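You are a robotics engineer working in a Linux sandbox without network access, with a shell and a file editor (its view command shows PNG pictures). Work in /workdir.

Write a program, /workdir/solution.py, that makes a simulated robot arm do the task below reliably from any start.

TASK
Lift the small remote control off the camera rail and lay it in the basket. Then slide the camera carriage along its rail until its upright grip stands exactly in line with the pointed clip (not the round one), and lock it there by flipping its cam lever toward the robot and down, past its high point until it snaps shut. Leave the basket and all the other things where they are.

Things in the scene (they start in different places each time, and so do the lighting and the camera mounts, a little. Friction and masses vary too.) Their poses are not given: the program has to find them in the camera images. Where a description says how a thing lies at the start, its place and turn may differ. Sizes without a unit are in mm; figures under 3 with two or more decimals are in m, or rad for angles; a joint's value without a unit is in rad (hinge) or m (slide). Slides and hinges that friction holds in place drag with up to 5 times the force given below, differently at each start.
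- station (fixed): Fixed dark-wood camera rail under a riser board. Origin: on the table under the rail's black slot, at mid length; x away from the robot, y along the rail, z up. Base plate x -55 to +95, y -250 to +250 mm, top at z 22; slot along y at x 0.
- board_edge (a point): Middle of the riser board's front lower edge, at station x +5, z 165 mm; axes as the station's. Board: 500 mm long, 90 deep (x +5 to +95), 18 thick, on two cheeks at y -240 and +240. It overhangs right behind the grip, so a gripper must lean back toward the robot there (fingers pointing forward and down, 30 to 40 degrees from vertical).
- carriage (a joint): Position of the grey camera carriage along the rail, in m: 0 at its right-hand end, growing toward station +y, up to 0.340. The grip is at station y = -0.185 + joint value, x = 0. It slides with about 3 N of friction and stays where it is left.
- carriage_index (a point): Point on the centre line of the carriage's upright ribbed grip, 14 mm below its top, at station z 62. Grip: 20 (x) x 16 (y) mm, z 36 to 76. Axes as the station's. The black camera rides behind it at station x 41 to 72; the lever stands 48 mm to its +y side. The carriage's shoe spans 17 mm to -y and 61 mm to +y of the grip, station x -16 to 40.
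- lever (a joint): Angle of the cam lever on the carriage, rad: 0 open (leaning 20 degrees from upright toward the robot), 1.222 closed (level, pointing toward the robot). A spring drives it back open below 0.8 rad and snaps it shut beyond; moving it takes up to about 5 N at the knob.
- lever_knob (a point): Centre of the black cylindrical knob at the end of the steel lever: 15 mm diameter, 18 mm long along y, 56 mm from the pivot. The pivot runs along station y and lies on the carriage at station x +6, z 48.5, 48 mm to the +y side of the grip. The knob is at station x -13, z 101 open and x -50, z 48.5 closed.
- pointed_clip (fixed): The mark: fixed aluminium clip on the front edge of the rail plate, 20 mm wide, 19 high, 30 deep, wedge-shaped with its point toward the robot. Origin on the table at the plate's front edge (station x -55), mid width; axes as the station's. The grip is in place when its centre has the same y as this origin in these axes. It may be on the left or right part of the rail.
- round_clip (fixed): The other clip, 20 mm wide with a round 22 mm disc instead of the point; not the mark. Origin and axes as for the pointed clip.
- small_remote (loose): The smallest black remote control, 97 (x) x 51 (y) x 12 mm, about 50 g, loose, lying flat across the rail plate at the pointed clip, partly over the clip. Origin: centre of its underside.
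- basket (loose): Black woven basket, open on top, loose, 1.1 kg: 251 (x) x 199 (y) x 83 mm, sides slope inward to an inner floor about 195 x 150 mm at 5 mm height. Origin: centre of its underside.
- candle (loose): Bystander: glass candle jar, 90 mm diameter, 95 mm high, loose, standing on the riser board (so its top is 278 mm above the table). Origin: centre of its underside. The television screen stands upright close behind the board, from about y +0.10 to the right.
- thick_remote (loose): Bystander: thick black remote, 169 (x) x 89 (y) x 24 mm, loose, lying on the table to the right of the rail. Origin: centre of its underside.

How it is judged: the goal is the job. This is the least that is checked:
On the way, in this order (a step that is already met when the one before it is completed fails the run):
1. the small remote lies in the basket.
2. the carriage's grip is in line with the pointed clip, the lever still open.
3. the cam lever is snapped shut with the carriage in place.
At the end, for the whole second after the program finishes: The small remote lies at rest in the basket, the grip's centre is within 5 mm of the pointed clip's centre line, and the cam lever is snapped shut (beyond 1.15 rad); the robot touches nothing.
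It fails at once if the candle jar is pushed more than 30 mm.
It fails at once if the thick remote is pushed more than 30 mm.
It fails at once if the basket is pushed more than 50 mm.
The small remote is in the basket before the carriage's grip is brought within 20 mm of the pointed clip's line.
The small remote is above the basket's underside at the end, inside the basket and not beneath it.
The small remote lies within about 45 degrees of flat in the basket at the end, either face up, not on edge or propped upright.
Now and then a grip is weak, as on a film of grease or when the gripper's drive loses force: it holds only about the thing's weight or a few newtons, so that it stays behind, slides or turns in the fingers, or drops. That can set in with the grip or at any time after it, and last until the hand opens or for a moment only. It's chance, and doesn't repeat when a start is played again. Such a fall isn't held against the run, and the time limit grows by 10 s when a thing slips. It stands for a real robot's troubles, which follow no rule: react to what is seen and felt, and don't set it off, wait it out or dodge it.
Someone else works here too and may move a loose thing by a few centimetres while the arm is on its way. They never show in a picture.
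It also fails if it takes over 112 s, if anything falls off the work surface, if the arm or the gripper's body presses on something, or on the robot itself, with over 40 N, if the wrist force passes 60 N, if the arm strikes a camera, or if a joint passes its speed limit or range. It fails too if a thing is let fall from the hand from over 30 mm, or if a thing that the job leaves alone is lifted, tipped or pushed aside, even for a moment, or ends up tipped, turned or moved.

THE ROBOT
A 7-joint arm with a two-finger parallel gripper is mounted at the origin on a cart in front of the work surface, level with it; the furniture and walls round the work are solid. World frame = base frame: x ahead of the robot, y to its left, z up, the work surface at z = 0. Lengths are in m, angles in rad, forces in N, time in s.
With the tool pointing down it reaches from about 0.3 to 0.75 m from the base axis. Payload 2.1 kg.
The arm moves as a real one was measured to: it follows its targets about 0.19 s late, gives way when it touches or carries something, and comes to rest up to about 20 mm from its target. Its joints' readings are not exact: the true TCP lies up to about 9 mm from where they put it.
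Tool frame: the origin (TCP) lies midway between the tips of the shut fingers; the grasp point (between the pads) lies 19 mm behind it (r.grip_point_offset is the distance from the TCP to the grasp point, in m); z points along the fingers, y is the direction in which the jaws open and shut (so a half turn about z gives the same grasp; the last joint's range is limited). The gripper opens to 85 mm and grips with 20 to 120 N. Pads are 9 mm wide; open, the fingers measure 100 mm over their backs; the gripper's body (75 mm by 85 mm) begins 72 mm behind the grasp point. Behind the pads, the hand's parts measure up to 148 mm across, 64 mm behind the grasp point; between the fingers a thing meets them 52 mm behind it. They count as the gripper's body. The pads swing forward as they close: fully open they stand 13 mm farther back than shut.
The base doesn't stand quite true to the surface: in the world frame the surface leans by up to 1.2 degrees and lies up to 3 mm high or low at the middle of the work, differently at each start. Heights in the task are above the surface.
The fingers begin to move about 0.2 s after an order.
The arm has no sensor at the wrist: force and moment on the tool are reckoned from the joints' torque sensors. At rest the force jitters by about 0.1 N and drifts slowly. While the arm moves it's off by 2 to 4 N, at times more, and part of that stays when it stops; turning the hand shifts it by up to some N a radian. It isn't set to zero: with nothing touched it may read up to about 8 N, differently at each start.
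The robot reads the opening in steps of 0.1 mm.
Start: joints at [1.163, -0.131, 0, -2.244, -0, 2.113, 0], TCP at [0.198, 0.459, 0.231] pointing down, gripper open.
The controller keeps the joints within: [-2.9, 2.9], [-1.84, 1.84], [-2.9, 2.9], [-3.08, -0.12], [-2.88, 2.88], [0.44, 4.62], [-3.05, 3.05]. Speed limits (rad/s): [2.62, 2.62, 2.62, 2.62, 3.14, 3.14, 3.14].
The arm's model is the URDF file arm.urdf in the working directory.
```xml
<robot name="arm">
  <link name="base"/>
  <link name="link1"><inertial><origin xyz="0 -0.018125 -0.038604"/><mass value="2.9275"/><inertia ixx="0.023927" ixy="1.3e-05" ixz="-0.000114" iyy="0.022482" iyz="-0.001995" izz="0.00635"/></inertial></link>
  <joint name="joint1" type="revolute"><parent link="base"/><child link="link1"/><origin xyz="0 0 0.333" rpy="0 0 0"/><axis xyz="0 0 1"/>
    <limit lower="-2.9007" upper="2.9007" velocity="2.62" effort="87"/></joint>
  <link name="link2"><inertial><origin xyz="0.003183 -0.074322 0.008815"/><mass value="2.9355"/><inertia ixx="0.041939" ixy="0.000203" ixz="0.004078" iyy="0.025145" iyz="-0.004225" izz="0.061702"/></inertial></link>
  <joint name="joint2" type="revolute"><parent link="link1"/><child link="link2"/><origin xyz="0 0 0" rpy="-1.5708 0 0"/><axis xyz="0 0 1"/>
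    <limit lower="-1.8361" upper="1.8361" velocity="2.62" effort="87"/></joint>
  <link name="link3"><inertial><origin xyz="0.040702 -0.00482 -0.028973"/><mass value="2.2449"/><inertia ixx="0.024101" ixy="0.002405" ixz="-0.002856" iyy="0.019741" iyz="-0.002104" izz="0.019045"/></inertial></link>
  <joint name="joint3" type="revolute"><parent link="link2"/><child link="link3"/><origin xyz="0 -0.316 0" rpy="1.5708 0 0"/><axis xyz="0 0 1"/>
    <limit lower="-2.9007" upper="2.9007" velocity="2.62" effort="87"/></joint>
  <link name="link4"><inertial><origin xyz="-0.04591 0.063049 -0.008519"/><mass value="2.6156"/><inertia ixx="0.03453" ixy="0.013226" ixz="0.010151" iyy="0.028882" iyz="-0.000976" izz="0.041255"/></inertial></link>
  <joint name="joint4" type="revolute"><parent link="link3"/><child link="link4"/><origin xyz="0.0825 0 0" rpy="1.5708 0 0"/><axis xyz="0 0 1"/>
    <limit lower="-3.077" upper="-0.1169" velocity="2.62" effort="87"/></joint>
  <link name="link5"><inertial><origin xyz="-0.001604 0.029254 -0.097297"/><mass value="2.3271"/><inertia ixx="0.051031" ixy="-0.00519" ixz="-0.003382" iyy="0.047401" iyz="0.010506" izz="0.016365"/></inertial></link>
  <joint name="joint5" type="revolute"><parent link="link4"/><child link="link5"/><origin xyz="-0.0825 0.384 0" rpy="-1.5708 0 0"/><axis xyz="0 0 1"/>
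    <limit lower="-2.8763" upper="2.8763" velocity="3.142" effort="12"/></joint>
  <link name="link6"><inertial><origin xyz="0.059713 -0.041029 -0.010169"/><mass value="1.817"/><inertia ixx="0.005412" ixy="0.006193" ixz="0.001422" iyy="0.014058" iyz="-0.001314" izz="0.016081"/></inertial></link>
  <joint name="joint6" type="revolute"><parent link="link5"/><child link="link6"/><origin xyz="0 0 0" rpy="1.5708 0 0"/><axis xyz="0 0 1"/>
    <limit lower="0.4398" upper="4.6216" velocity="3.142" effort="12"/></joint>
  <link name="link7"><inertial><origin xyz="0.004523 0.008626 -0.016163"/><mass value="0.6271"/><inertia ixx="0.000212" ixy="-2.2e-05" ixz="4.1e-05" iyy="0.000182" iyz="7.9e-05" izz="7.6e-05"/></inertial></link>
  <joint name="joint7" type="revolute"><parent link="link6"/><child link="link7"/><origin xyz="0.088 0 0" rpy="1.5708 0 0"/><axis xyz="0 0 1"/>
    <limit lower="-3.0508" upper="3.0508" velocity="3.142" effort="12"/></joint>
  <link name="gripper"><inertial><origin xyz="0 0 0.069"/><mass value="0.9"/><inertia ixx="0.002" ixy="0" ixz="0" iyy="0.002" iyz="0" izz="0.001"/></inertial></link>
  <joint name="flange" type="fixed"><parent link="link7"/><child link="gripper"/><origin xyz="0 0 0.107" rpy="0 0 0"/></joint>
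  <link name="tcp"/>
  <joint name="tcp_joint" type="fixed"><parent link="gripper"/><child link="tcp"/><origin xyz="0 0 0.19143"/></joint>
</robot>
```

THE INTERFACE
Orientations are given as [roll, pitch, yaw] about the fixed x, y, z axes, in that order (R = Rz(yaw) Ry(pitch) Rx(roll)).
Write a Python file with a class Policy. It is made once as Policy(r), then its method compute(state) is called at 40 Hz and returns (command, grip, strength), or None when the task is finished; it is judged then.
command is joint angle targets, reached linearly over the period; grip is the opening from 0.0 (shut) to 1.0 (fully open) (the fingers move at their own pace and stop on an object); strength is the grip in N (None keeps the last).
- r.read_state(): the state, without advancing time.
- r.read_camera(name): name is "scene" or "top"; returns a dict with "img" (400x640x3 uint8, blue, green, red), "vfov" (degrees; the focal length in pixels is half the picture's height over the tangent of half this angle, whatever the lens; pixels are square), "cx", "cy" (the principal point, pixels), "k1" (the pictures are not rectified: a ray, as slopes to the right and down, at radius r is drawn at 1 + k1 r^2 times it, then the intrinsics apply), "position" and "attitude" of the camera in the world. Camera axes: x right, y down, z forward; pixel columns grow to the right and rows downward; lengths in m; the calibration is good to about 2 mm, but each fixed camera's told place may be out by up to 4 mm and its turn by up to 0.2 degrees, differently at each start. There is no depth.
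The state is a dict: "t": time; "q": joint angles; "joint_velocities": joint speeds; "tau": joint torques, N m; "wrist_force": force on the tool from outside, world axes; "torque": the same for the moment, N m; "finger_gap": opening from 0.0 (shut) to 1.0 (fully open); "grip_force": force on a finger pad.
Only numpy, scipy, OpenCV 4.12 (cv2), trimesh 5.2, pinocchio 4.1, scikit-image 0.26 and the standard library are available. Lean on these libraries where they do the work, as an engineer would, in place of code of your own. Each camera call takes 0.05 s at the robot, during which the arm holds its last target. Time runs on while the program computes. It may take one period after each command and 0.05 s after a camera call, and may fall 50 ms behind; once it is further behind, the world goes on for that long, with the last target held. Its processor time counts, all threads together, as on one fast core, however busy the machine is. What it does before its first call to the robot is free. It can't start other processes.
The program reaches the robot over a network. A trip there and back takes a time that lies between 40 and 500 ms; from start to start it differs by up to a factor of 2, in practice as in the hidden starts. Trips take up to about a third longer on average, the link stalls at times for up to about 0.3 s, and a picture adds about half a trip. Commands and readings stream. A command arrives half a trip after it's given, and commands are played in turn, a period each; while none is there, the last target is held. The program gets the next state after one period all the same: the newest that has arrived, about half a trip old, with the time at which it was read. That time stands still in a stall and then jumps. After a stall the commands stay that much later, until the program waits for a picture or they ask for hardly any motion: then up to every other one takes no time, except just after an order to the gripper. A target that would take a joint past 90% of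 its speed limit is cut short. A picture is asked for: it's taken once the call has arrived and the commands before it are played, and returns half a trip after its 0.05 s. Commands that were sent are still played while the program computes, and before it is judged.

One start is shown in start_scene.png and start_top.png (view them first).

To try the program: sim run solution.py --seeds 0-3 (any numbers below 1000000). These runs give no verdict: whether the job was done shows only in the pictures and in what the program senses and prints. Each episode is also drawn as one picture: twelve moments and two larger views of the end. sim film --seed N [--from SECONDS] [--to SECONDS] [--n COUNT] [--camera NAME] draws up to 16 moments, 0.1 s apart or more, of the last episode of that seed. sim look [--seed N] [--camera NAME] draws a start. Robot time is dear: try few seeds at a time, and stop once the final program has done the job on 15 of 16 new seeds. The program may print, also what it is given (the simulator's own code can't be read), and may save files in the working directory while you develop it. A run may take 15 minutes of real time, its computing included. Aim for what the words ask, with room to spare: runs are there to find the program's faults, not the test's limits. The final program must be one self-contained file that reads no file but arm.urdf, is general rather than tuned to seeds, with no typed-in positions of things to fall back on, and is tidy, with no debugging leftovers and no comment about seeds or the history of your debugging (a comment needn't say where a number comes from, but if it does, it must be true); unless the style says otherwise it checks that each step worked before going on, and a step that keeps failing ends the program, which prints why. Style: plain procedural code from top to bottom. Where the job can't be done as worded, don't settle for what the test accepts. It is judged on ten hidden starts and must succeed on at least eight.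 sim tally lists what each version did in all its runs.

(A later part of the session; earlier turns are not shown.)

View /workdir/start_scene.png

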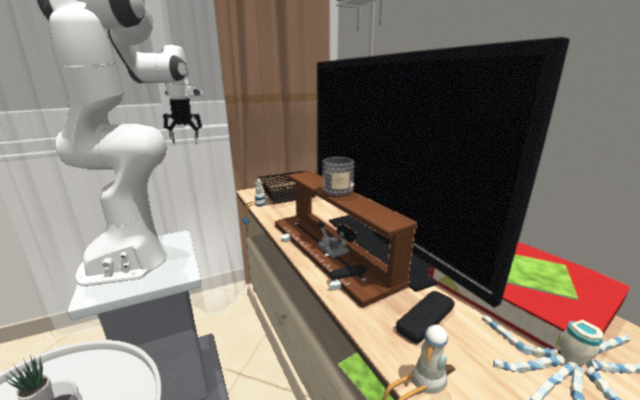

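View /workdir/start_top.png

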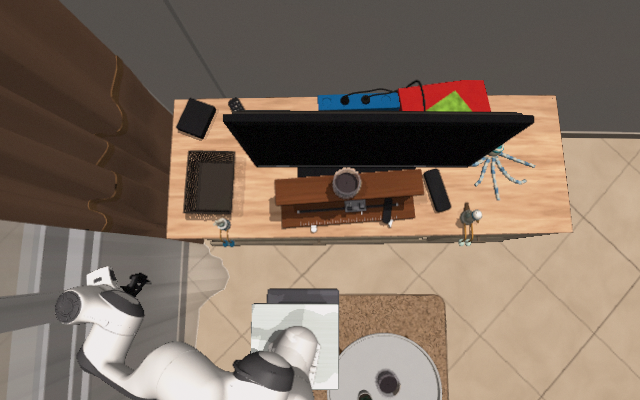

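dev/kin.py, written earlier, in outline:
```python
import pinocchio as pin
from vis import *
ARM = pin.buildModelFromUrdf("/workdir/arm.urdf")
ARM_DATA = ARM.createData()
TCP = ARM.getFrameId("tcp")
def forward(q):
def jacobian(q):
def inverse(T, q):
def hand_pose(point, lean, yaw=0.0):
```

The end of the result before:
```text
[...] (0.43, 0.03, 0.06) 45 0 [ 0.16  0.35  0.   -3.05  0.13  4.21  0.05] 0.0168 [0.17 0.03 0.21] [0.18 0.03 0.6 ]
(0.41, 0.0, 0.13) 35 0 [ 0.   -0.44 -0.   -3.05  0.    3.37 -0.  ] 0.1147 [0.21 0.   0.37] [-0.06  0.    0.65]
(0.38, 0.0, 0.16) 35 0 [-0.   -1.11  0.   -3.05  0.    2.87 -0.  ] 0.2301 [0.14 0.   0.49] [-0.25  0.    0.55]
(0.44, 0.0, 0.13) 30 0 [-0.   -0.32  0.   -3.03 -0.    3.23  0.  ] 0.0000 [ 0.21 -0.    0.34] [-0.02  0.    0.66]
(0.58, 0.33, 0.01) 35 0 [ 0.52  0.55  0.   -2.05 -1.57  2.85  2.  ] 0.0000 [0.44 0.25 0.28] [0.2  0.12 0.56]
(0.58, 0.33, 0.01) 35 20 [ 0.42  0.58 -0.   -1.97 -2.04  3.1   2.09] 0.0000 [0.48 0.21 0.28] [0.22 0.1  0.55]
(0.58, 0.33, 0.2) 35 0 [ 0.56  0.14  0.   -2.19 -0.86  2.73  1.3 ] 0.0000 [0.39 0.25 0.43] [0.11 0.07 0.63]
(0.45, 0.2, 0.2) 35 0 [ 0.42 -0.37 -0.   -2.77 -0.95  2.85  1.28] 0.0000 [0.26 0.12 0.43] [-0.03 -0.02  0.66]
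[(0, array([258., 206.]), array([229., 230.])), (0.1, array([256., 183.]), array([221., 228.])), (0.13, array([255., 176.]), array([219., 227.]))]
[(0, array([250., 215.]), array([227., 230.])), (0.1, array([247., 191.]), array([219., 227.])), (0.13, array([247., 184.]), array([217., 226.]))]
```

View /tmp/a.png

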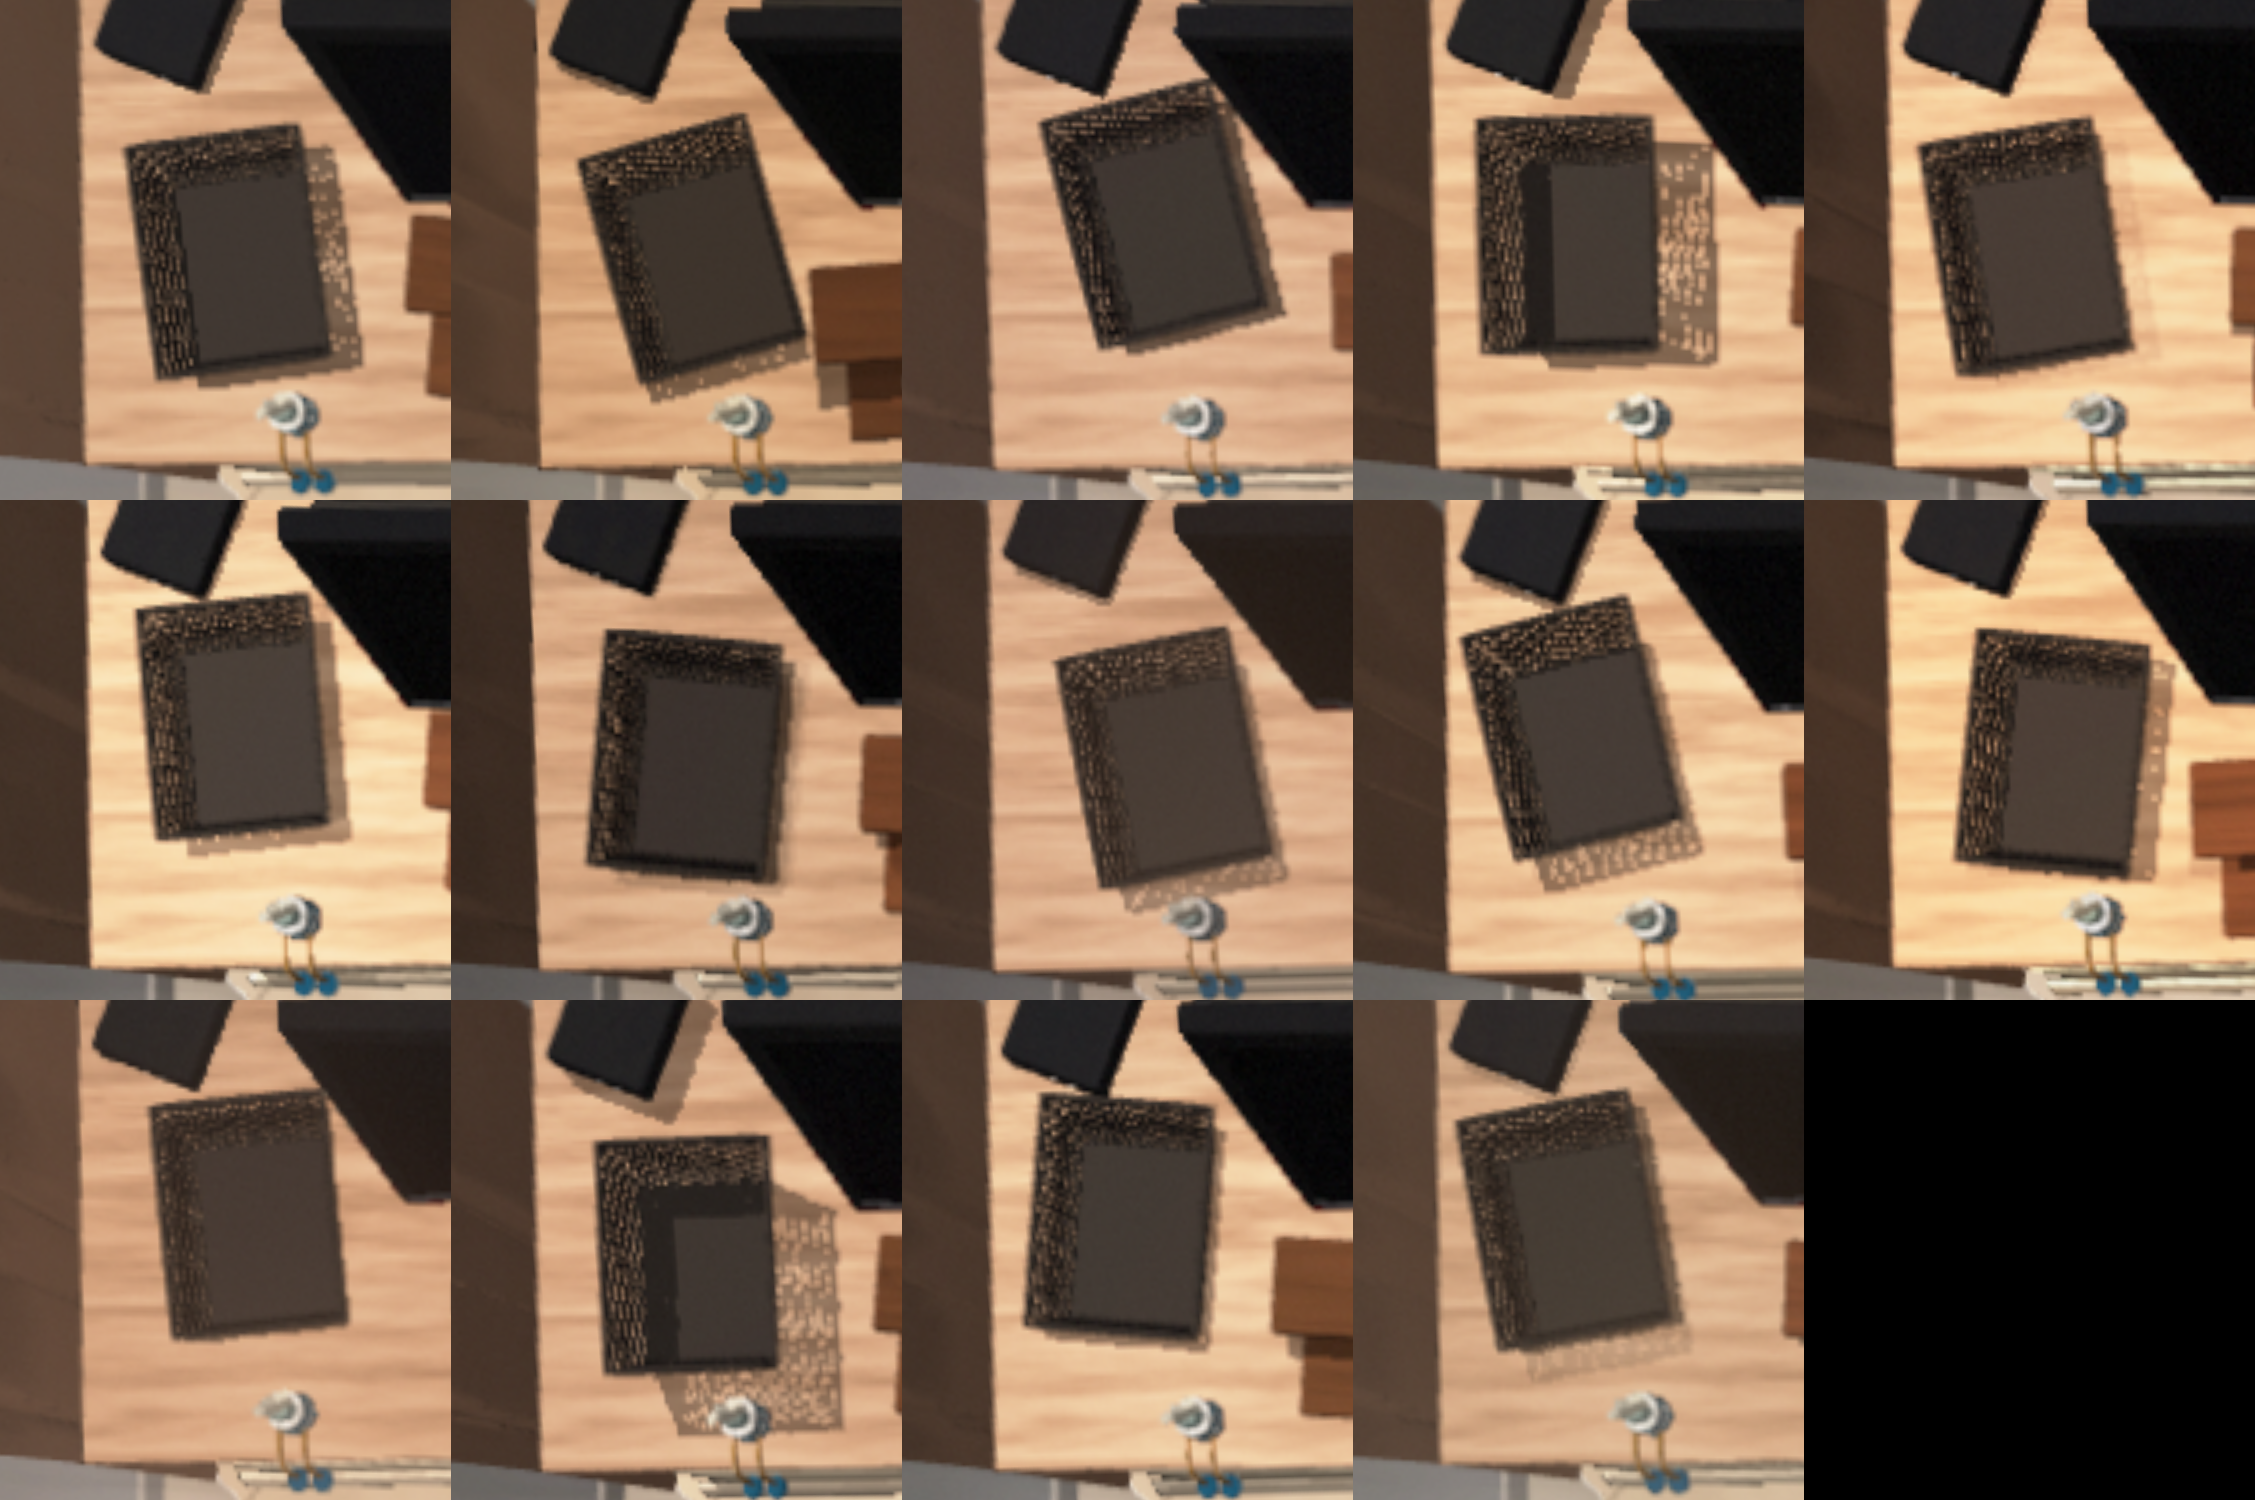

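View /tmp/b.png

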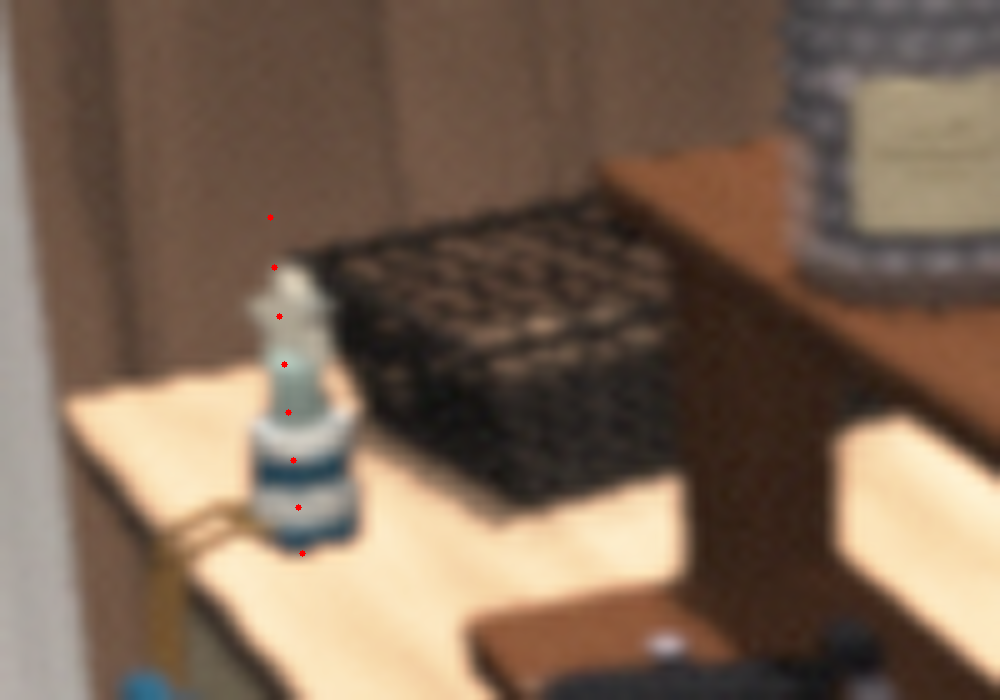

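```bash
cd /workdir/dev; cat > post.py <<'E'
from kin import *
np.set_printoptions(precision=2,suppress=True,linewidth=200)
lo,hi=ARM.lowerPositionLimit,ARM.upperPositionLimit
def ik(T,q,ref,W,n=200):
    for _ in range(n):
        now=forward(q); e=np.r_[T[:3, 3] - now[:3, 3], pin.log3(T[:3, :3] @ now[:3, :3].T)]
        J=jacobian(q); N=np.linalg.svd(J)[2][-1]
        d=J.T@np.linalg.solve(J@J.T+1e-5*np.eye(6),e)+0.3*N*(N@(W*(ref-q)))
        q=q+d*min(1,.2/abs(d).max())
        if abs(d).max()<1e-4:break
    return q
P=[((x,y,z),l,w) for x,z in((.41,.13),(.43,.05),(.52,.06),(.47,.025)) for y in(-.37,-.15,.1) for l in (35,) for w in(-40,0,15)]+[((.58,.33,.01),25,0),((.58,.33,.01),25,20),((.62,.33,.2),25,-10),((.48,.2,.19),35,0)]
for ref,W in [([0,0,0,-2.5,-1.5,2.7,1.8],[1,1,1,1,1,1,1]),([0,0,0,-2.5,-1.2,2.7,1.6],[0,0,.3,1,1,1,1]),([0,0,0,-2.5,1.5,2.7,-1.8],[1,1,1,1,1,1,1])]:
    ref=np.array(ref,float);W=np.array(W);print(ref)
    for p,l,w in P:
        T=hand_pose(p,np.radians(l),np.radians(w)); q=ik(T,ref,ref,W); er=abs(forward(q)-T).max()
        print(p,l,w,q,'%.3f'%er,'marg %.2f'%np.minimum(q-lo,hi-q).min(),'sv %.3f'%np.linalg.svd(jacobian(q))[1][-1],ARM_DATA.oMi[6].translation,ARM_DATA.oMi[4].translation)
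E
python3 post.py
```

```text
[ 0.   0.   0.  -2.5 -1.5  2.7  1.8]
(0.41, -0.37, 0.13) 35 -40 [-1.04  0.1   0.1  -2.36 -2.15  3.3   1.95] 0.000 marg 0.72 sv 0.014 [ 0.25 -0.34  0.39] [ 0.06 -0.09  0.64]
(0.41, -0.37, 0.13) 35 0 [-0.34  0.03 -0.49 -2.48 -5.1   2.65  4.42] 0.000 marg -2.23 sv 0.126 [ 0.26 -0.29  0.39] [ 0.06 -0.06  0.65]
(0.41, -0.37, 0.13) 35 15 [-0.01  0.14 -0.93 -2.37 -5.18  2.37  4.25] 0.000 marg -2.31 sv 0.111 [ 0.26 -0.33  0.4 ] [ 0.09 -0.07  0.64]
(0.41, -0.15, 0.13) 35 -40 [-0.21 -0.32 -0.24 -2.87 -1.63  2.93  1.8 ] 0.000 marg 0.21 sv 0.063 [ 0.24 -0.12  0.39] [-0.03 -0.01  0.66]
(0.41, -0.15, 0.13) 35 0 [-0.38 -0.11 -0.47 -2.82 -1.56  3.54  0.79] 0.000 marg 0.26 sv 0.039 [ 0.19 -0.21  0.34] [ 0.02 -0.05  0.66]
(0.41, -0.15, 0.13) 35 15 [ 0.95 -0.32 -1.75 -2.5  -2.46  3.51  1.42] 0.000 marg 0.42 sv 0.067 [ 0.26 -0.28  0.37] [ 0.   -0.14  0.63]
(0.41, 0.1, 0.13) 35 -40 [ 0.29 -0.29  0.18 -2.8  -1.    2.53  2.01] 0.000 marg 0.28 sv 0.128 [0.25 0.13 0.4 ] [-0.02  0.01  0.66]
(0.41, 0.1, 0.13) 35 0 [ 0.1  -0.34 -0.04 -2.88 -1.8   3.09  1.84] 0.000 marg 0.20 sv 0.038 [0.26 0.02 0.39] [-0.03 -0.01  0.66]
(0.41, 0.1, 0.13) 35 15 [ 0.53 -0.3  -0.59 -2.79 -2.22  3.18  1.88] 0.000 marg 0.29 sv 0.035 [ 0.29 -0.02  0.39] [ 0.   -0.05  0.66]
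(0.43, -0.37, 0.05) 35 -40 [-1.26  0.34  0.42 -2.26 -2.55  3.1   2.34] 0.000 marg 0.33 sv 0.084 [ 0.3  -0.34  0.33] [ 0.09 -0.16  0.61]
(0.43, -0.37, 0.05) 35 0 [-0.89  0.55 -0.24 -2.12 -1.76  3.81  0.84] 0.000 marg 0.81 sv 0.102 [ 0.21 -0.44  0.26] [ 0.13 -0.19  0.56]
(0.43, -0.37, 0.05) 35 15 [-0.92  0.68 -0.23 -1.87 -2.01  3.98  0.9 ] 0.000 marg 0.64 sv 0.131 [ 0.24 -0.49  0.26] [ 0.14 -0.22  0.53]
(0.43, -0.15, 0.05) 35 -40 [-0.2   0.03 -0.16 -2.67 -2.21  2.91  2.5 ] 0.000 marg 0.41 sv 0.084 [ 0.31 -0.12  0.33] [ 0.09 -0.03  0.65]
(0.43, -0.15, 0.05) 35 0 [-0.23  0.03 -0.07 -2.66 -4.03  2.92  3.77] 0.000 marg -1.15 sv 0.090 [ 0.32 -0.1   0.34] [ 0.09 -0.03  0.65]
(0.43, -0.15, 0.05) 35 15 [-0.2   0.02 -0.19 -2.7  -4.48  2.77  3.91] 0.000 marg -1.61 sv 0.105 [ 0.3  -0.12  0.33] [ 0.08 -0.03  0.65]
(0.43, 0.1, 0.05) 35 -40 [ 0.21  0.03  0.2  -2.69 -1.38  2.58  2.36] 0.000 marg 0.39 sv 0.129 [0.3  0.13 0.33] [0.09 0.03 0.65]
(0.43, 0.1, 0.05) 35 0 [ 0.07  0.01  0.11 -2.68 -2.51  2.96  2.67] 0.000 marg 0.36 sv 0.089 [0.32 0.06 0.34] [0.08 0.02 0.65]
(0.43, 0.1, 0.05) 35 15 [-0.01  0.03  0.25 -2.63 -3.23  3.01  3.2 ] 0.000 marg -0.35 sv 0.079 [0.33 0.08 0.34] [0.09 0.02 0.65]
(0.52, -0.37, 0.06) 35 -40 [-0.77  0.42  0.01 -2.1  -2.04  3.17  1.99] 0.000 marg 0.83 sv 0.051 [ 0.36 -0.34  0.33] [ 0.15 -0.14  0.59]
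(0.52, -0.37, 0.06) 35 0 [-0.76  0.65 -0.23 -1.85 -1.89  3.79  1.19] 0.000 marg 0.83 sv 0.098 [ 0.32 -0.45  0.29] [ 0.17 -0.19  0.54]
(0.52, -0.37, 0.06) 35 15 [-0.77  0.8  -0.25 -1.58 -2.06  4.01  1.17] 0.000 marg 0.62 sv 0.113 [ 0.35 -0.5   0.28] [ 0.19 -0.21  0.5 ]
(0.52, -0.15, 0.06) 35 -40 [-0.21  0.18 -0.11 -2.46 -1.87  2.93  2.21] 0.000 marg 0.62 sv 0.088 [ 0.38 -0.12  0.33] [ 0.13 -0.04  0.63]
(0.52, -0.15, 0.06) 35 0 [-1.42  0.47  0.89 -2.32 -2.47  3.16  1.79] 0.000 marg 0.41 sv 0.100 [ 0.36 -0.24  0.32] [ 0.09 -0.18  0.59]
(0.52, -0.15, 0.06) 35 15 [-1.34  0.51  0.68 -2.3  -2.03  3.37  1.03] 0.000 marg 0.78 sv 0.053 [ 0.34 -0.28  0.28] [ 0.1  -0.19  0.58]
(0.52, 0.1, 0.06) 35 -40 [ 0.18  0.18  0.15 -2.45 -1.32  2.58  2.2 ] 0.000 marg 0.62 sv 0.158 [0.38 0.13 0.33] [0.13 0.04 0.63]
(0.52, 0.1, 0.06) 35 0 [-0.16  0.18  0.26 -2.44 -2.3   3.02  2.35] 0.000 marg 0.58 sv 0.081 [0.4  0.04 0.34] [ 0.14 -0.    0.63]
(0.52, 0.1, 0.06) 35 15 [-0.8   0.31  0.82 -2.39 -2.55  3.07  2.2 ] 0.000 marg 0.33 sv 0.088 [ 0.41 -0.    0.33] [ 0.15 -0.07  0.62]
(0.47, -0.37, 0.025) 35 -40 [-1.1   0.45  0.32 -2.17 -2.45  3.06  2.28] 0.000 marg 0.43 sv 0.094 [ 0.33 -0.34  0.3 ] [ 0.12 -0.17  0.58]
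(0.47, -0.37, 0.025) 35 0 [-0.87  0.64 -0.19 -2.03 -1.72  3.77  0.87] 0.000 marg 0.85 sv 0.090 [ 0.25 -0.44  0.24] [ 0.15 -0.2   0.54]
(0.47, -0.37, 0.025) 35 15 [-0.88  0.78 -0.2  -1.75 -1.99  3.95  0.95] 0.000 marg 0.67 sv 0.120 [ 0.28 -0.49  0.24] [ 0.16 -0.23  0.5 ]
(0.47, -0.15, 0.025) 35 -40 [-0.29  0.19 -0.03 -2.54 -2.2   2.88  2.54] 0.000 marg 0.51 sv 0.102 [ 0.35 -0.12  0.31] [ 0.13 -0.04  0.63]
(0.47, -0.15, 0.025) 35 0 [-1.63  0.57  1.01 -2.45 -2.67  3.04  1.85] 0.000 marg 0.21 sv 0.133 [ 0.32 -0.23  0.28] [ 0.06 -0.21  0.58]
(0.47, -0.15, 0.025) 35 15 [-1.62  0.66  0.9  -2.36 -2.45  3.23  1.29] 0.000 marg 0.43 sv 0.126 [ 0.31 -0.28  0.26] [ 0.05 -0.24  0.55]
(0.47, 0.1, 0.025) 35 -40 [ 0.2   0.19  0.16 -2.55 -1.46  2.58  2.41] 0.000 marg 0.52 sv 0.146 [0.34 0.13 0.31] [0.13 0.04 0.63]
(0.47, 0.1, 0.025) 35 0 [-0.18  0.18  0.34 -2.55 -2.52  2.91  2.62] 0.000 marg 0.36 sv 0.112 [0.36 0.06 0.31] [0.14 0.   0.63]
(0.47, 0.1, 0.025) 35 15 [-0.88  0.32  0.92 -2.53 -2.76  2.94  2.42] 0.000 marg 0.12 sv 0.099 [0.37 0.01 0.31] [ 0.15 -0.07  0.62]
(0.58, 0.33, 0.01) 25 0 [ 0.19  0.58  0.33 -2.02 -1.19  2.75  1.53] 0.000 marg 1.05 sv 0.149 [0.45 0.24 0.28] [0.23 0.07 0.55]
(0.58, 0.33, 0.01) 25 20 [ 0.05  0.6   0.4  -2.06 -1.24  2.92  1.17] 0.000 marg 1.02 sv 0.112 [0.46 0.2  0.27] [0.24 0.04 0.55]
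(0.62, 0.33, 0.2) 25 -10 [ 0.12  0.32  0.49 -1.9  -0.68  2.41  1.2 ] 0.000 marg 1.18 sv 0.170 [0.45 0.28 0.46] [0.16 0.06 0.61]
(0.48, 0.2, 0.19) 35 0 [ 0.38 -0.26 -0.01 -2.69 -1.03  2.89  1.32] 0.000 marg 0.39 sv 0.092 [0.29 0.11 0.42] [ 0.   -0.    0.66]
[ 0.   0.   0.  -2.5 -1.2  2.7  1.6]
(0.41, -0.37, 0.13) 35 -40 [-1.68  0.11  0.72 -2.44 -1.85  3.24  1.59] 0.000 marg 0.63 sv 0.026 [ 0.22 -0.33  0.38] [ 0.04 -0.1   0.64]
(0.41, -0.37, 0.13) 35 0 [-1.04  0.37 -0.11 -2.08 -2.1   3.83  1.18] 0.000 marg 0.78 sv 0.121 [ 0.21 -0.45  0.36] [ 0.09 -0.17  0.6 ]
(0.41, -0.37, 0.13) 35 15 [-1.    0.51 -0.15 -1.87 -2.21  4.04  1.1 ] 0.000 marg 0.59 sv 0.144 [ 0.23 -0.5   0.35] [ 0.11 -0.2   0.57]
(0.41, -0.15, 0.13) 35 -40 [-0.29 -0.32 -0.16 -2.86 -1.62  2.96  1.8 ] 0.000 marg 0.21 sv 0.059 [ 0.24 -0.12  0.39] [-0.02 -0.01  0.66]
(0.41, -0.15, 0.13) 35 0 [ 0.42 -0.27 -1.26 -2.77 -1.84  3.35  1.  ] 0.000 marg 0.31 sv 0.025 [ 0.2  -0.22  0.35] [-0.02 -0.1   0.64]
(0.41, -0.15, 0.13) 35 15 [ 0.99 -0.22 -1.84 -2.55 -2.2   3.57  1.15] 0.000 marg 0.52 sv 0.051 [ 0.24 -0.28  0.35] [ 0.02 -0.12  0.64]
(0.41, 0.1, 0.13) 35 -40 [ 0.31 -0.29  0.17 -2.8  -1.01  2.53  2.01] 0.000 marg 0.28 sv 0.130 [0.25 0.13 0.4 ] [-0.01  0.01  0.66]
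(0.41, 0.1, 0.13) 35 0 [ 0.5  -0.38 -0.44 -2.9  -1.76  2.96  1.74] 0.000 marg 0.17 sv 0.054 [0.25 0.01 0.38] [-0.03 -0.05  0.65]
(0.41, 0.1, 0.13) 35 15 [ 0.87 -0.47 -0.99 -2.89 -1.91  2.99  1.43] 0.000 marg 0.19 sv 0.048 [ 0.26 -0.03  0.37] [-0.01 -0.12  0.63]
(0.43, -0.37, 0.05) 35 -40 [-2.02  0.66  1.12 -2.41 -2.13  2.77  1.59] 0.000 marg 0.67 sv 0.142 [ 0.24 -0.33  0.3 ] [-0.03 -0.23  0.56]
(0.43, -0.37, 0.05) 35 0 [-1.24  0.55  0.14 -2.09 -1.98  3.66  0.98] 0.000 marg 0.89 sv 0.086 [ 0.22 -0.44  0.27] [ 0.09 -0.22  0.56]
(0.43, -0.37, 0.05) 35 15 [-1.06  0.67 -0.06 -1.85 -2.13  3.92  0.97] 0.000 marg 0.70 sv 0.128 [ 0.24 -0.5   0.27] [ 0.12 -0.23  0.53]
(0.43, -0.15, 0.05) 35 -40 [-0.56  0.03  0.19 -2.67 -2.2   2.9   2.49] 0.000 marg 0.41 sv 0.094 [ 0.31 -0.12  0.33] [ 0.08 -0.03  0.65]
(0.43, -0.15, 0.05) 35 0 [-2.13  0.8   1.28 -2.68 -2.21  2.87  1.09] 0.000 marg 0.39 sv 0.120 [ 0.23 -0.23  0.27] [-0.06 -0.25  0.54]
(0.43, -0.15, 0.05) 35 15 [-1.9   0.6   1.02 -2.56 -2.1   3.23  0.83] 0.000 marg 0.52 sv 0.085 [ 0.23 -0.27  0.26] [-0.   -0.22  0.57]
(0.43, 0.1, 0.05) 35 -40 [ 0.45  0.03 -0.04 -2.69 -1.37  2.59  2.36] 0.000 marg 0.39 sv 0.135 [0.3  0.13 0.33] [0.08 0.04 0.65]
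(0.43, 0.1, 0.05) 35 0 [ 0.03  0.01  0.15 -2.68 -2.51  2.96  2.67] 0.000 marg 0.36 sv 0.090 [0.32 0.06 0.34] [0.08 0.02 0.65]
(0.43, 0.1, 0.05) 35 15 [-1.64  0.84  1.43 -2.81 -2.28  2.58  1.49] 0.000 marg 0.27 sv 0.115 [ 0.28 -0.03  0.29] [ 0.07 -0.25  0.54]
(0.52, -0.37, 0.06) 35 -40 [-1.37  0.49  0.64 -2.18 -1.9   2.95  1.67] 0.000 marg 0.90 sv 0.096 [ 0.34 -0.33  0.31] [ 0.09 -0.19  0.58]
(0.52, -0.37, 0.06) 35 0 [-0.81  0.64 -0.16 -1.84 -1.94  3.76  1.22] 0.000 marg 0.86 sv 0.096 [ 0.32 -0.45  0.29] [ 0.17 -0.19  0.54]
(0.52, -0.37, 0.06) 35 15 [-0.77  0.8  -0.26 -1.58 -2.05  4.01  1.17] 0.000 marg 0.61 sv 0.113 [ 0.35 -0.5   0.28] [ 0.19 -0.21  0.5 ]
(0.52, -0.15, 0.06) 35 -40 [-0.61  0.18  0.3  -2.47 -1.87  2.87  2.17] 0.000 marg 0.61 sv 0.103 [ 0.37 -0.12  0.33] [ 0.12 -0.06  0.63]
(0.52, -0.15, 0.06) 35 0 [-1.73  0.69  1.13 -2.44 -2.08  2.95  1.2 ] 0.000 marg 0.63 sv 0.111 [ 0.32 -0.23  0.29] [ 0.04 -0.24  0.56]
(0.52, -0.15, 0.06) 35 15 [-1.33  0.49  0.65 -2.34 -1.89  3.38  0.89] 0.000 marg 0.74 sv 0.036 [ 0.33 -0.27  0.27] [ 0.1  -0.19  0.58]
(0.52, 0.1, 0.06) 35 -40 [ 0.53  0.18 -0.2  -2.46 -1.26  2.64  2.18] 0.000 marg 0.62 sv 0.156 [0.37 0.13 0.33] [0.13 0.05 0.63]
(0.52, 0.1, 0.06) 35 0 [-1.2   0.5   1.26 -2.54 -2.08  2.68  1.86] 0.000 marg 0.53 sv 0.115 [0.37 0.02 0.32] [ 0.14 -0.13  0.6 ]
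(0.52, 0.1, 0.06) 35 15 [-1.34  0.7   1.27 -2.53 -2.14  2.75  1.48] 0.000 marg 0.55 sv 0.133 [ 0.37 -0.03  0.3 ] [ 0.13 -0.2   0.56]
(0.47, -0.37, 0.025) 35 -40 [-1.79  0.7   0.98 -2.29 -2.15  2.75  1.66] 0.000 marg 0.73 sv 0.148 [ 0.29 -0.33  0.27] [ 0.01 -0.25  0.54]
(0.47, -0.37, 0.025) 35 0 [-1.15  0.64  0.12 -2.   -1.93  3.63  0.98] 0.000 marg 0.95 sv 0.077 [ 0.26 -0.44  0.24] [ 0.11 -0.23  0.54]
(0.47, -0.37, 0.025) 35 15 [-0.96  0.77 -0.1  -1.74 -2.07  3.91  1.  ] 0.000 marg 0.71 sv 0.118 [ 0.29 -0.5   0.24] [ 0.15 -0.23  0.5 ]
(0.47, -0.15, 0.025) 35 -40 [-1.45  0.38  1.09 -2.6  -2.11  2.61  2.23] 0.000 marg 0.47 sv 0.117 [ 0.33 -0.12  0.3 ] [ 0.09 -0.14  0.61]
(0.47, -0.15, 0.025) 35 0 [-1.92  0.87  1.16 -2.56 -2.26  2.82  1.17] 0.000 marg 0.52 sv 0.142 [ 0.27 -0.23  0.25] [-0.02 -0.27  0.51]
(0.47, -0.15, 0.025) 35 15 [-1.74  0.72  0.95 -2.45 -2.11  3.15  0.86] 0.000 marg 0.63 sv 0.092 [ 0.28 -0.27  0.24] [ 0.02 -0.25  0.54]
(0.47, 0.1, 0.025) 35 -40 [ 0.58  0.19 -0.22 -2.56 -1.42  2.65  2.39] 0.000 marg 0.52 sv 0.142 [0.34 0.13 0.31] [0.13 0.06 0.63]
(0.47, 0.1, 0.025) 35 0 [-1.3   0.69  1.31 -2.68 -2.25  2.48  1.91] 0.000 marg 0.39 sv 0.123 [0.32 0.02 0.29] [ 0.13 -0.19  0.56]
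(0.47, 0.1, 0.025) 35 15 [-1.44  0.86  1.27 -2.67 -2.33  2.59  1.52] 0.000 marg 0.41 sv 0.142 [ 0.32 -0.03  0.27] [ 0.11 -0.24  0.52]
(0.58, 0.33, 0.01) 25 0 [ 0.27  0.57  0.25 -2.03 -1.14  2.79  1.5 ] 0.000 marg 1.05 sv 0.144 [0.45 0.24 0.28] [0.22 0.08 0.56]
(0.58, 0.33, 0.01) 25 20 [ 0.    0.61  0.45 -2.05 -1.28  2.89  1.18] 0.000 marg 1.02 sv 0.116 [0.46 0.2  0.27] [0.24 0.04 0.55]
(0.62, 0.33, 0.2) 25 -10 [-0.05  0.36  0.67 -1.89 -0.77  2.37  1.25] 0.000 marg 1.19 sv 0.157 [0.46 0.27 0.46] [0.17 0.04 0.61]
(0.48, 0.2, 0.19) 35 0 [ 0.71 -0.26 -0.33 -2.67 -1.14  2.82  1.4 ] 0.000 marg 0.41 sv 0.113 [0.3  0.11 0.43] [ 0.01 -0.02  0.66]
[ 0.   0.   0.  -2.5  1.5  2.7 -1.8]
(0.41, -0.37, 0.13) 35 -40 [-0.24  0.07 -0.29 -2.45  1.82  3.23 -1.67] 0.000 marg 0.62 sv 0.026 [ 0.34 -0.2   0.38] [ 0.09 -0.05  0.64]
(0.41, -0.37, 0.13) 35 0 [-0.42  0.03 -0.42 -2.48  1.18  2.65 -1.86] 0.000 marg 0.60 sv 0.130 [ 0.26 -0.29  0.39] [ 0.06 -0.06  0.65]
(0.41, -0.37, 0.13) 35 15 [-0.46  0.09 -0.46 -2.37  1.03  2.42 -2.  ] 0.000 marg 0.70 sv 0.169 [ 0.25 -0.33  0.4 ] [ 0.08 -0.08  0.64]
(0.41, -0.15, 0.13) 35 -40 [ 0.04 -0.1   0.11 -2.82  1.54  3.57 -0.79] 0.000 marg 0.26 sv 0.045 [0.28 0.04 0.34] [0.05 0.01 0.66]
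(0.41, -0.15, 0.13) 35 0 [-0.17 -0.31 -0.08 -2.86  1.6   3.02 -1.81] 0.000 marg 0.21 sv 0.048 [ 0.26 -0.06  0.39] [-0.02 -0.    0.66]
(0.41, -0.15, 0.13) 35 15 [-0.27 -0.32 -0.14 -2.86  1.27  2.8  -1.85] 0.000 marg 0.22 sv 0.082 [ 0.24 -0.11  0.39] [-0.02 -0.01  0.66]
(0.41, 0.1, 0.13) 35 -40 [-1.27 -0.51  1.87 -2.31  2.92  3.68 -1.59] 0.000 marg -0.04 sv 0.114 [0.34 0.28 0.38] [0.02 0.19 0.6 ]
(0.41, 0.1, 0.13) 35 0 [-0.41 -0.34  1.08 -2.77  2.15  3.25 -1.45] 0.000 marg 0.31 sv 0.038 [0.23 0.19 0.37] [-0.03  0.09  0.64]
(0.41, 0.1, 0.13) 35 15 [-0.01 -0.31  0.53 -2.81  2.12  3.15 -1.83] 0.000 marg 0.26 sv 0.035 [0.24 0.14 0.39] [-0.03  0.04  0.66]
(0.43, -0.37, 0.05) 35 -40 [ 0.09  0.38 -0.66 -2.32  2.32  3.02 -2.06] 0.000 marg 0.55 sv 0.095 [ 0.37 -0.22  0.32] [ 0.18 -0.03  0.6 ]
(0.43, -0.37, 0.05) 35 0 [-0.43  0.28 -0.36 -2.37  1.52  2.64 -2.15] 0.000 marg 0.71 sv 0.148 [ 0.3  -0.3   0.32] [ 0.13 -0.09  0.62]
(0.43, -0.37, 0.05) 35 15 [-0.5   0.32 -0.38 -2.3   1.29  2.46 -2.21] 0.000 marg 0.78 sv 0.189 [ 0.29 -0.33  0.32] [ 0.14 -0.11  0.61]
(0.43, -0.15, 0.05) 35 -40 [-0.11  0.03 -0.25 -2.67  4.07  2.91 -3.78] 0.000 marg -1.20 sv 0.081 [ 0.31 -0.12  0.34] [ 0.09 -0.03  0.65]
(0.43, -0.15, 0.05) 35 0 [-0.12  0.03 -0.18 -2.67  2.25  2.91 -2.51] 0.000 marg 0.41 sv 0.093 [ 0.32 -0.1   0.34] [ 0.09 -0.03  0.65]
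(0.43, -0.15, 0.05) 35 15 [-0.19  0.02 -0.2  -2.7   1.8   2.77 -2.37] 0.000 marg 0.38 sv 0.105 [ 0.3  -0.12  0.33] [ 0.08 -0.03  0.65]
(0.43, 0.1, 0.05) 35 -40 [ 0.16  0.03  0.25 -2.69  4.91  2.58 -3.92] 0.000 marg -2.03 sv 0.128 [0.3  0.13 0.33] [0.09 0.03 0.65]
(0.43, 0.1, 0.05) 35 0 [ 0.13  0.01  0.05 -2.68  3.77  2.96 -3.61] 0.000 marg -0.89 sv 0.087 [0.32 0.06 0.34] [0.08 0.02 0.65]
(0.43, 0.1, 0.05) 35 15 [ 0.22  0.03  0.01 -2.63  3.04  3.01 -3.06] 0.000 marg -0.17 sv 0.086 [0.33 0.08 0.34] [0.09 0.02 0.65]
(0.52, -0.37, 0.06) 35 -40 [-0.04  0.48 -0.41 -2.11  2.01  3.16 -1.67] 0.000 marg 0.86 sv 0.057 [ 0.45 -0.2   0.31] [ 0.21 -0.04  0.58]
(0.52, -0.37, 0.06) 35 0 [-0.37  0.39 -0.3  -2.18  1.46  2.69 -1.95] 0.000 marg 0.89 sv 0.150 [ 0.38 -0.29  0.32] [ 0.17 -0.09  0.6 ]
(0.52, -0.37, 0.06) 35 15 [-0.44  0.43 -0.32 -2.11  1.26  2.48 -2.03] 0.000 marg 0.97 sv 0.195 [ 0.37 -0.33  0.33] [ 0.17 -0.11  0.59]
(0.52, -0.15, 0.06) 35 -40 [ 0.89  0.53 -0.86 -2.3   2.3   3.24 -1.43] 0.000 marg 0.58 sv 0.090 [0.44 0.03 0.3 ] [0.18 0.12 0.58]
(0.52, -0.15, 0.06) 35 0 [ 0.    0.19 -0.21 -2.44  2.09  2.97 -2.24] 0.000 marg 0.64 sv 0.087 [ 0.39 -0.08  0.34] [ 0.14 -0.02  0.63]
(0.52, -0.15, 0.06) 35 15 [-0.14  0.17 -0.15 -2.47  1.7   2.81 -2.16] 0.000 marg 0.60 sv 0.112 [ 0.37 -0.11  0.33] [ 0.13 -0.03  0.63]
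(0.52, 0.1, 0.06) 35 -40 [ 0.57  0.53  0.07 -2.1   2.01  3.84 -0.85] 0.000 marg 0.78 sv 0.121 [0.39 0.29 0.27] [0.19 0.13 0.56]
(0.52, 0.1, 0.06) 35 0 [ 1.33  0.4  -0.92 -2.38  2.54  3.11 -2.  ] 0.000 marg 0.33 sv 0.097 [0.38 0.18 0.33] [0.1  0.15 0.6 ]
(0.52, 0.1, 0.06) 35 15 [ 0.65  0.21 -0.36 -2.39  2.55  3.07 -2.48] 0.000 marg 0.33 sv 0.077 [0.4  0.12 0.34] [0.13 0.06 0.63]
(0.47, -0.37, 0.025) 35 -40 [ 0.1   0.52 -0.62 -2.21  2.32  3.   -1.95] 0.000 marg 0.56 sv 0.105 [ 0.41 -0.21  0.29] [ 0.22 -0.03  0.57]
(0.47, -0.37, 0.025) 35 0 [-0.42  0.4  -0.32 -2.26  1.61  2.65 -2.16] 0.000 marg 0.82 sv 0.154 [ 0.34 -0.3   0.3 ] [ 0.17 -0.1   0.59]
(0.47, -0.37, 0.025) 35 15 [-0.49  0.44 -0.32 -2.2   1.36  2.48 -2.21] 0.000 marg 0.84 sv 0.194 [ 0.33 -0.33  0.3 ] [ 0.17 -0.12  0.59]
(0.47, -0.15, 0.025) 35 -40 [ 1.06  0.63 -1.01 -2.43  2.56  3.08 -1.6 ] 0.000 marg 0.31 sv 0.140 [0.4  0.03 0.27] [0.17 0.16 0.56]
(0.47, -0.15, 0.025) 35 0 [ 0.03  0.2  -0.3  -2.54  2.31  2.87 -2.51] 0.000 marg 0.54 sv 0.113 [ 0.36 -0.1   0.31] [ 0.14 -0.02  0.63]
(0.47, -0.15, 0.025) 35 15 [-0.14  0.19 -0.2  -2.56  1.9   2.75 -2.42] 0.000 marg 0.52 sv 0.121 [ 0.34 -0.12  0.31] [ 0.13 -0.04  0.63]
(0.47, 0.1, 0.025) 35 -40 [ 0.69  0.53  0.04 -2.3   1.86  3.79 -0.54] 0.000 marg 0.78 sv 0.105 [0.32 0.28 0.23] [0.18 0.15 0.56]
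(0.47, 0.1, 0.025) 35 0 [ 1.53  0.49 -1.05 -2.51  2.72  2.98 -2.06] 0.000 marg 0.15 sv 0.119 [0.33 0.18 0.29] [0.08 0.18 0.59]
(0.47, 0.1, 0.025) 35 15 [ 0.67  0.2  -0.39 -2.52  2.85  2.96 -2.79] 0.000 marg 0.03 sv 0.105 [0.36 0.1  0.32] [0.13 0.06 0.63]
(0.58, 0.33, 0.01) 25 0 [ 0.42  0.88  0.43 -1.49  2.13  3.85 -1.73] 0.000 marg 0.75 sv 0.101 [0.47 0.42 0.29] [0.25 0.15 0.48]
(0.58, 0.33, 0.01) 25 20 [ 0.23  0.82  0.57 -1.64  2.07  3.71 -2.06] 0.000 marg 0.80 sv 0.097 [0.47 0.37 0.3 ] [0.26 0.11 0.5 ]
(0.62, 0.33, 0.2) 25 -10 [ 1.71  0.83 -1.33 -1.89  0.75  2.38  0.31] 0.000 marg 1.00 sv 0.159 [0.42 0.34 0.43] [0.04 0.26 0.53]
(0.48, 0.2, 0.19) 35 0 [-0.71 -0.78  1.38 -2.66  1.2   2.78 -0.29] 0.000 marg 0.42 sv 0.115 [0.24 0.23 0.39] [-0.11  0.2   0.57]
```

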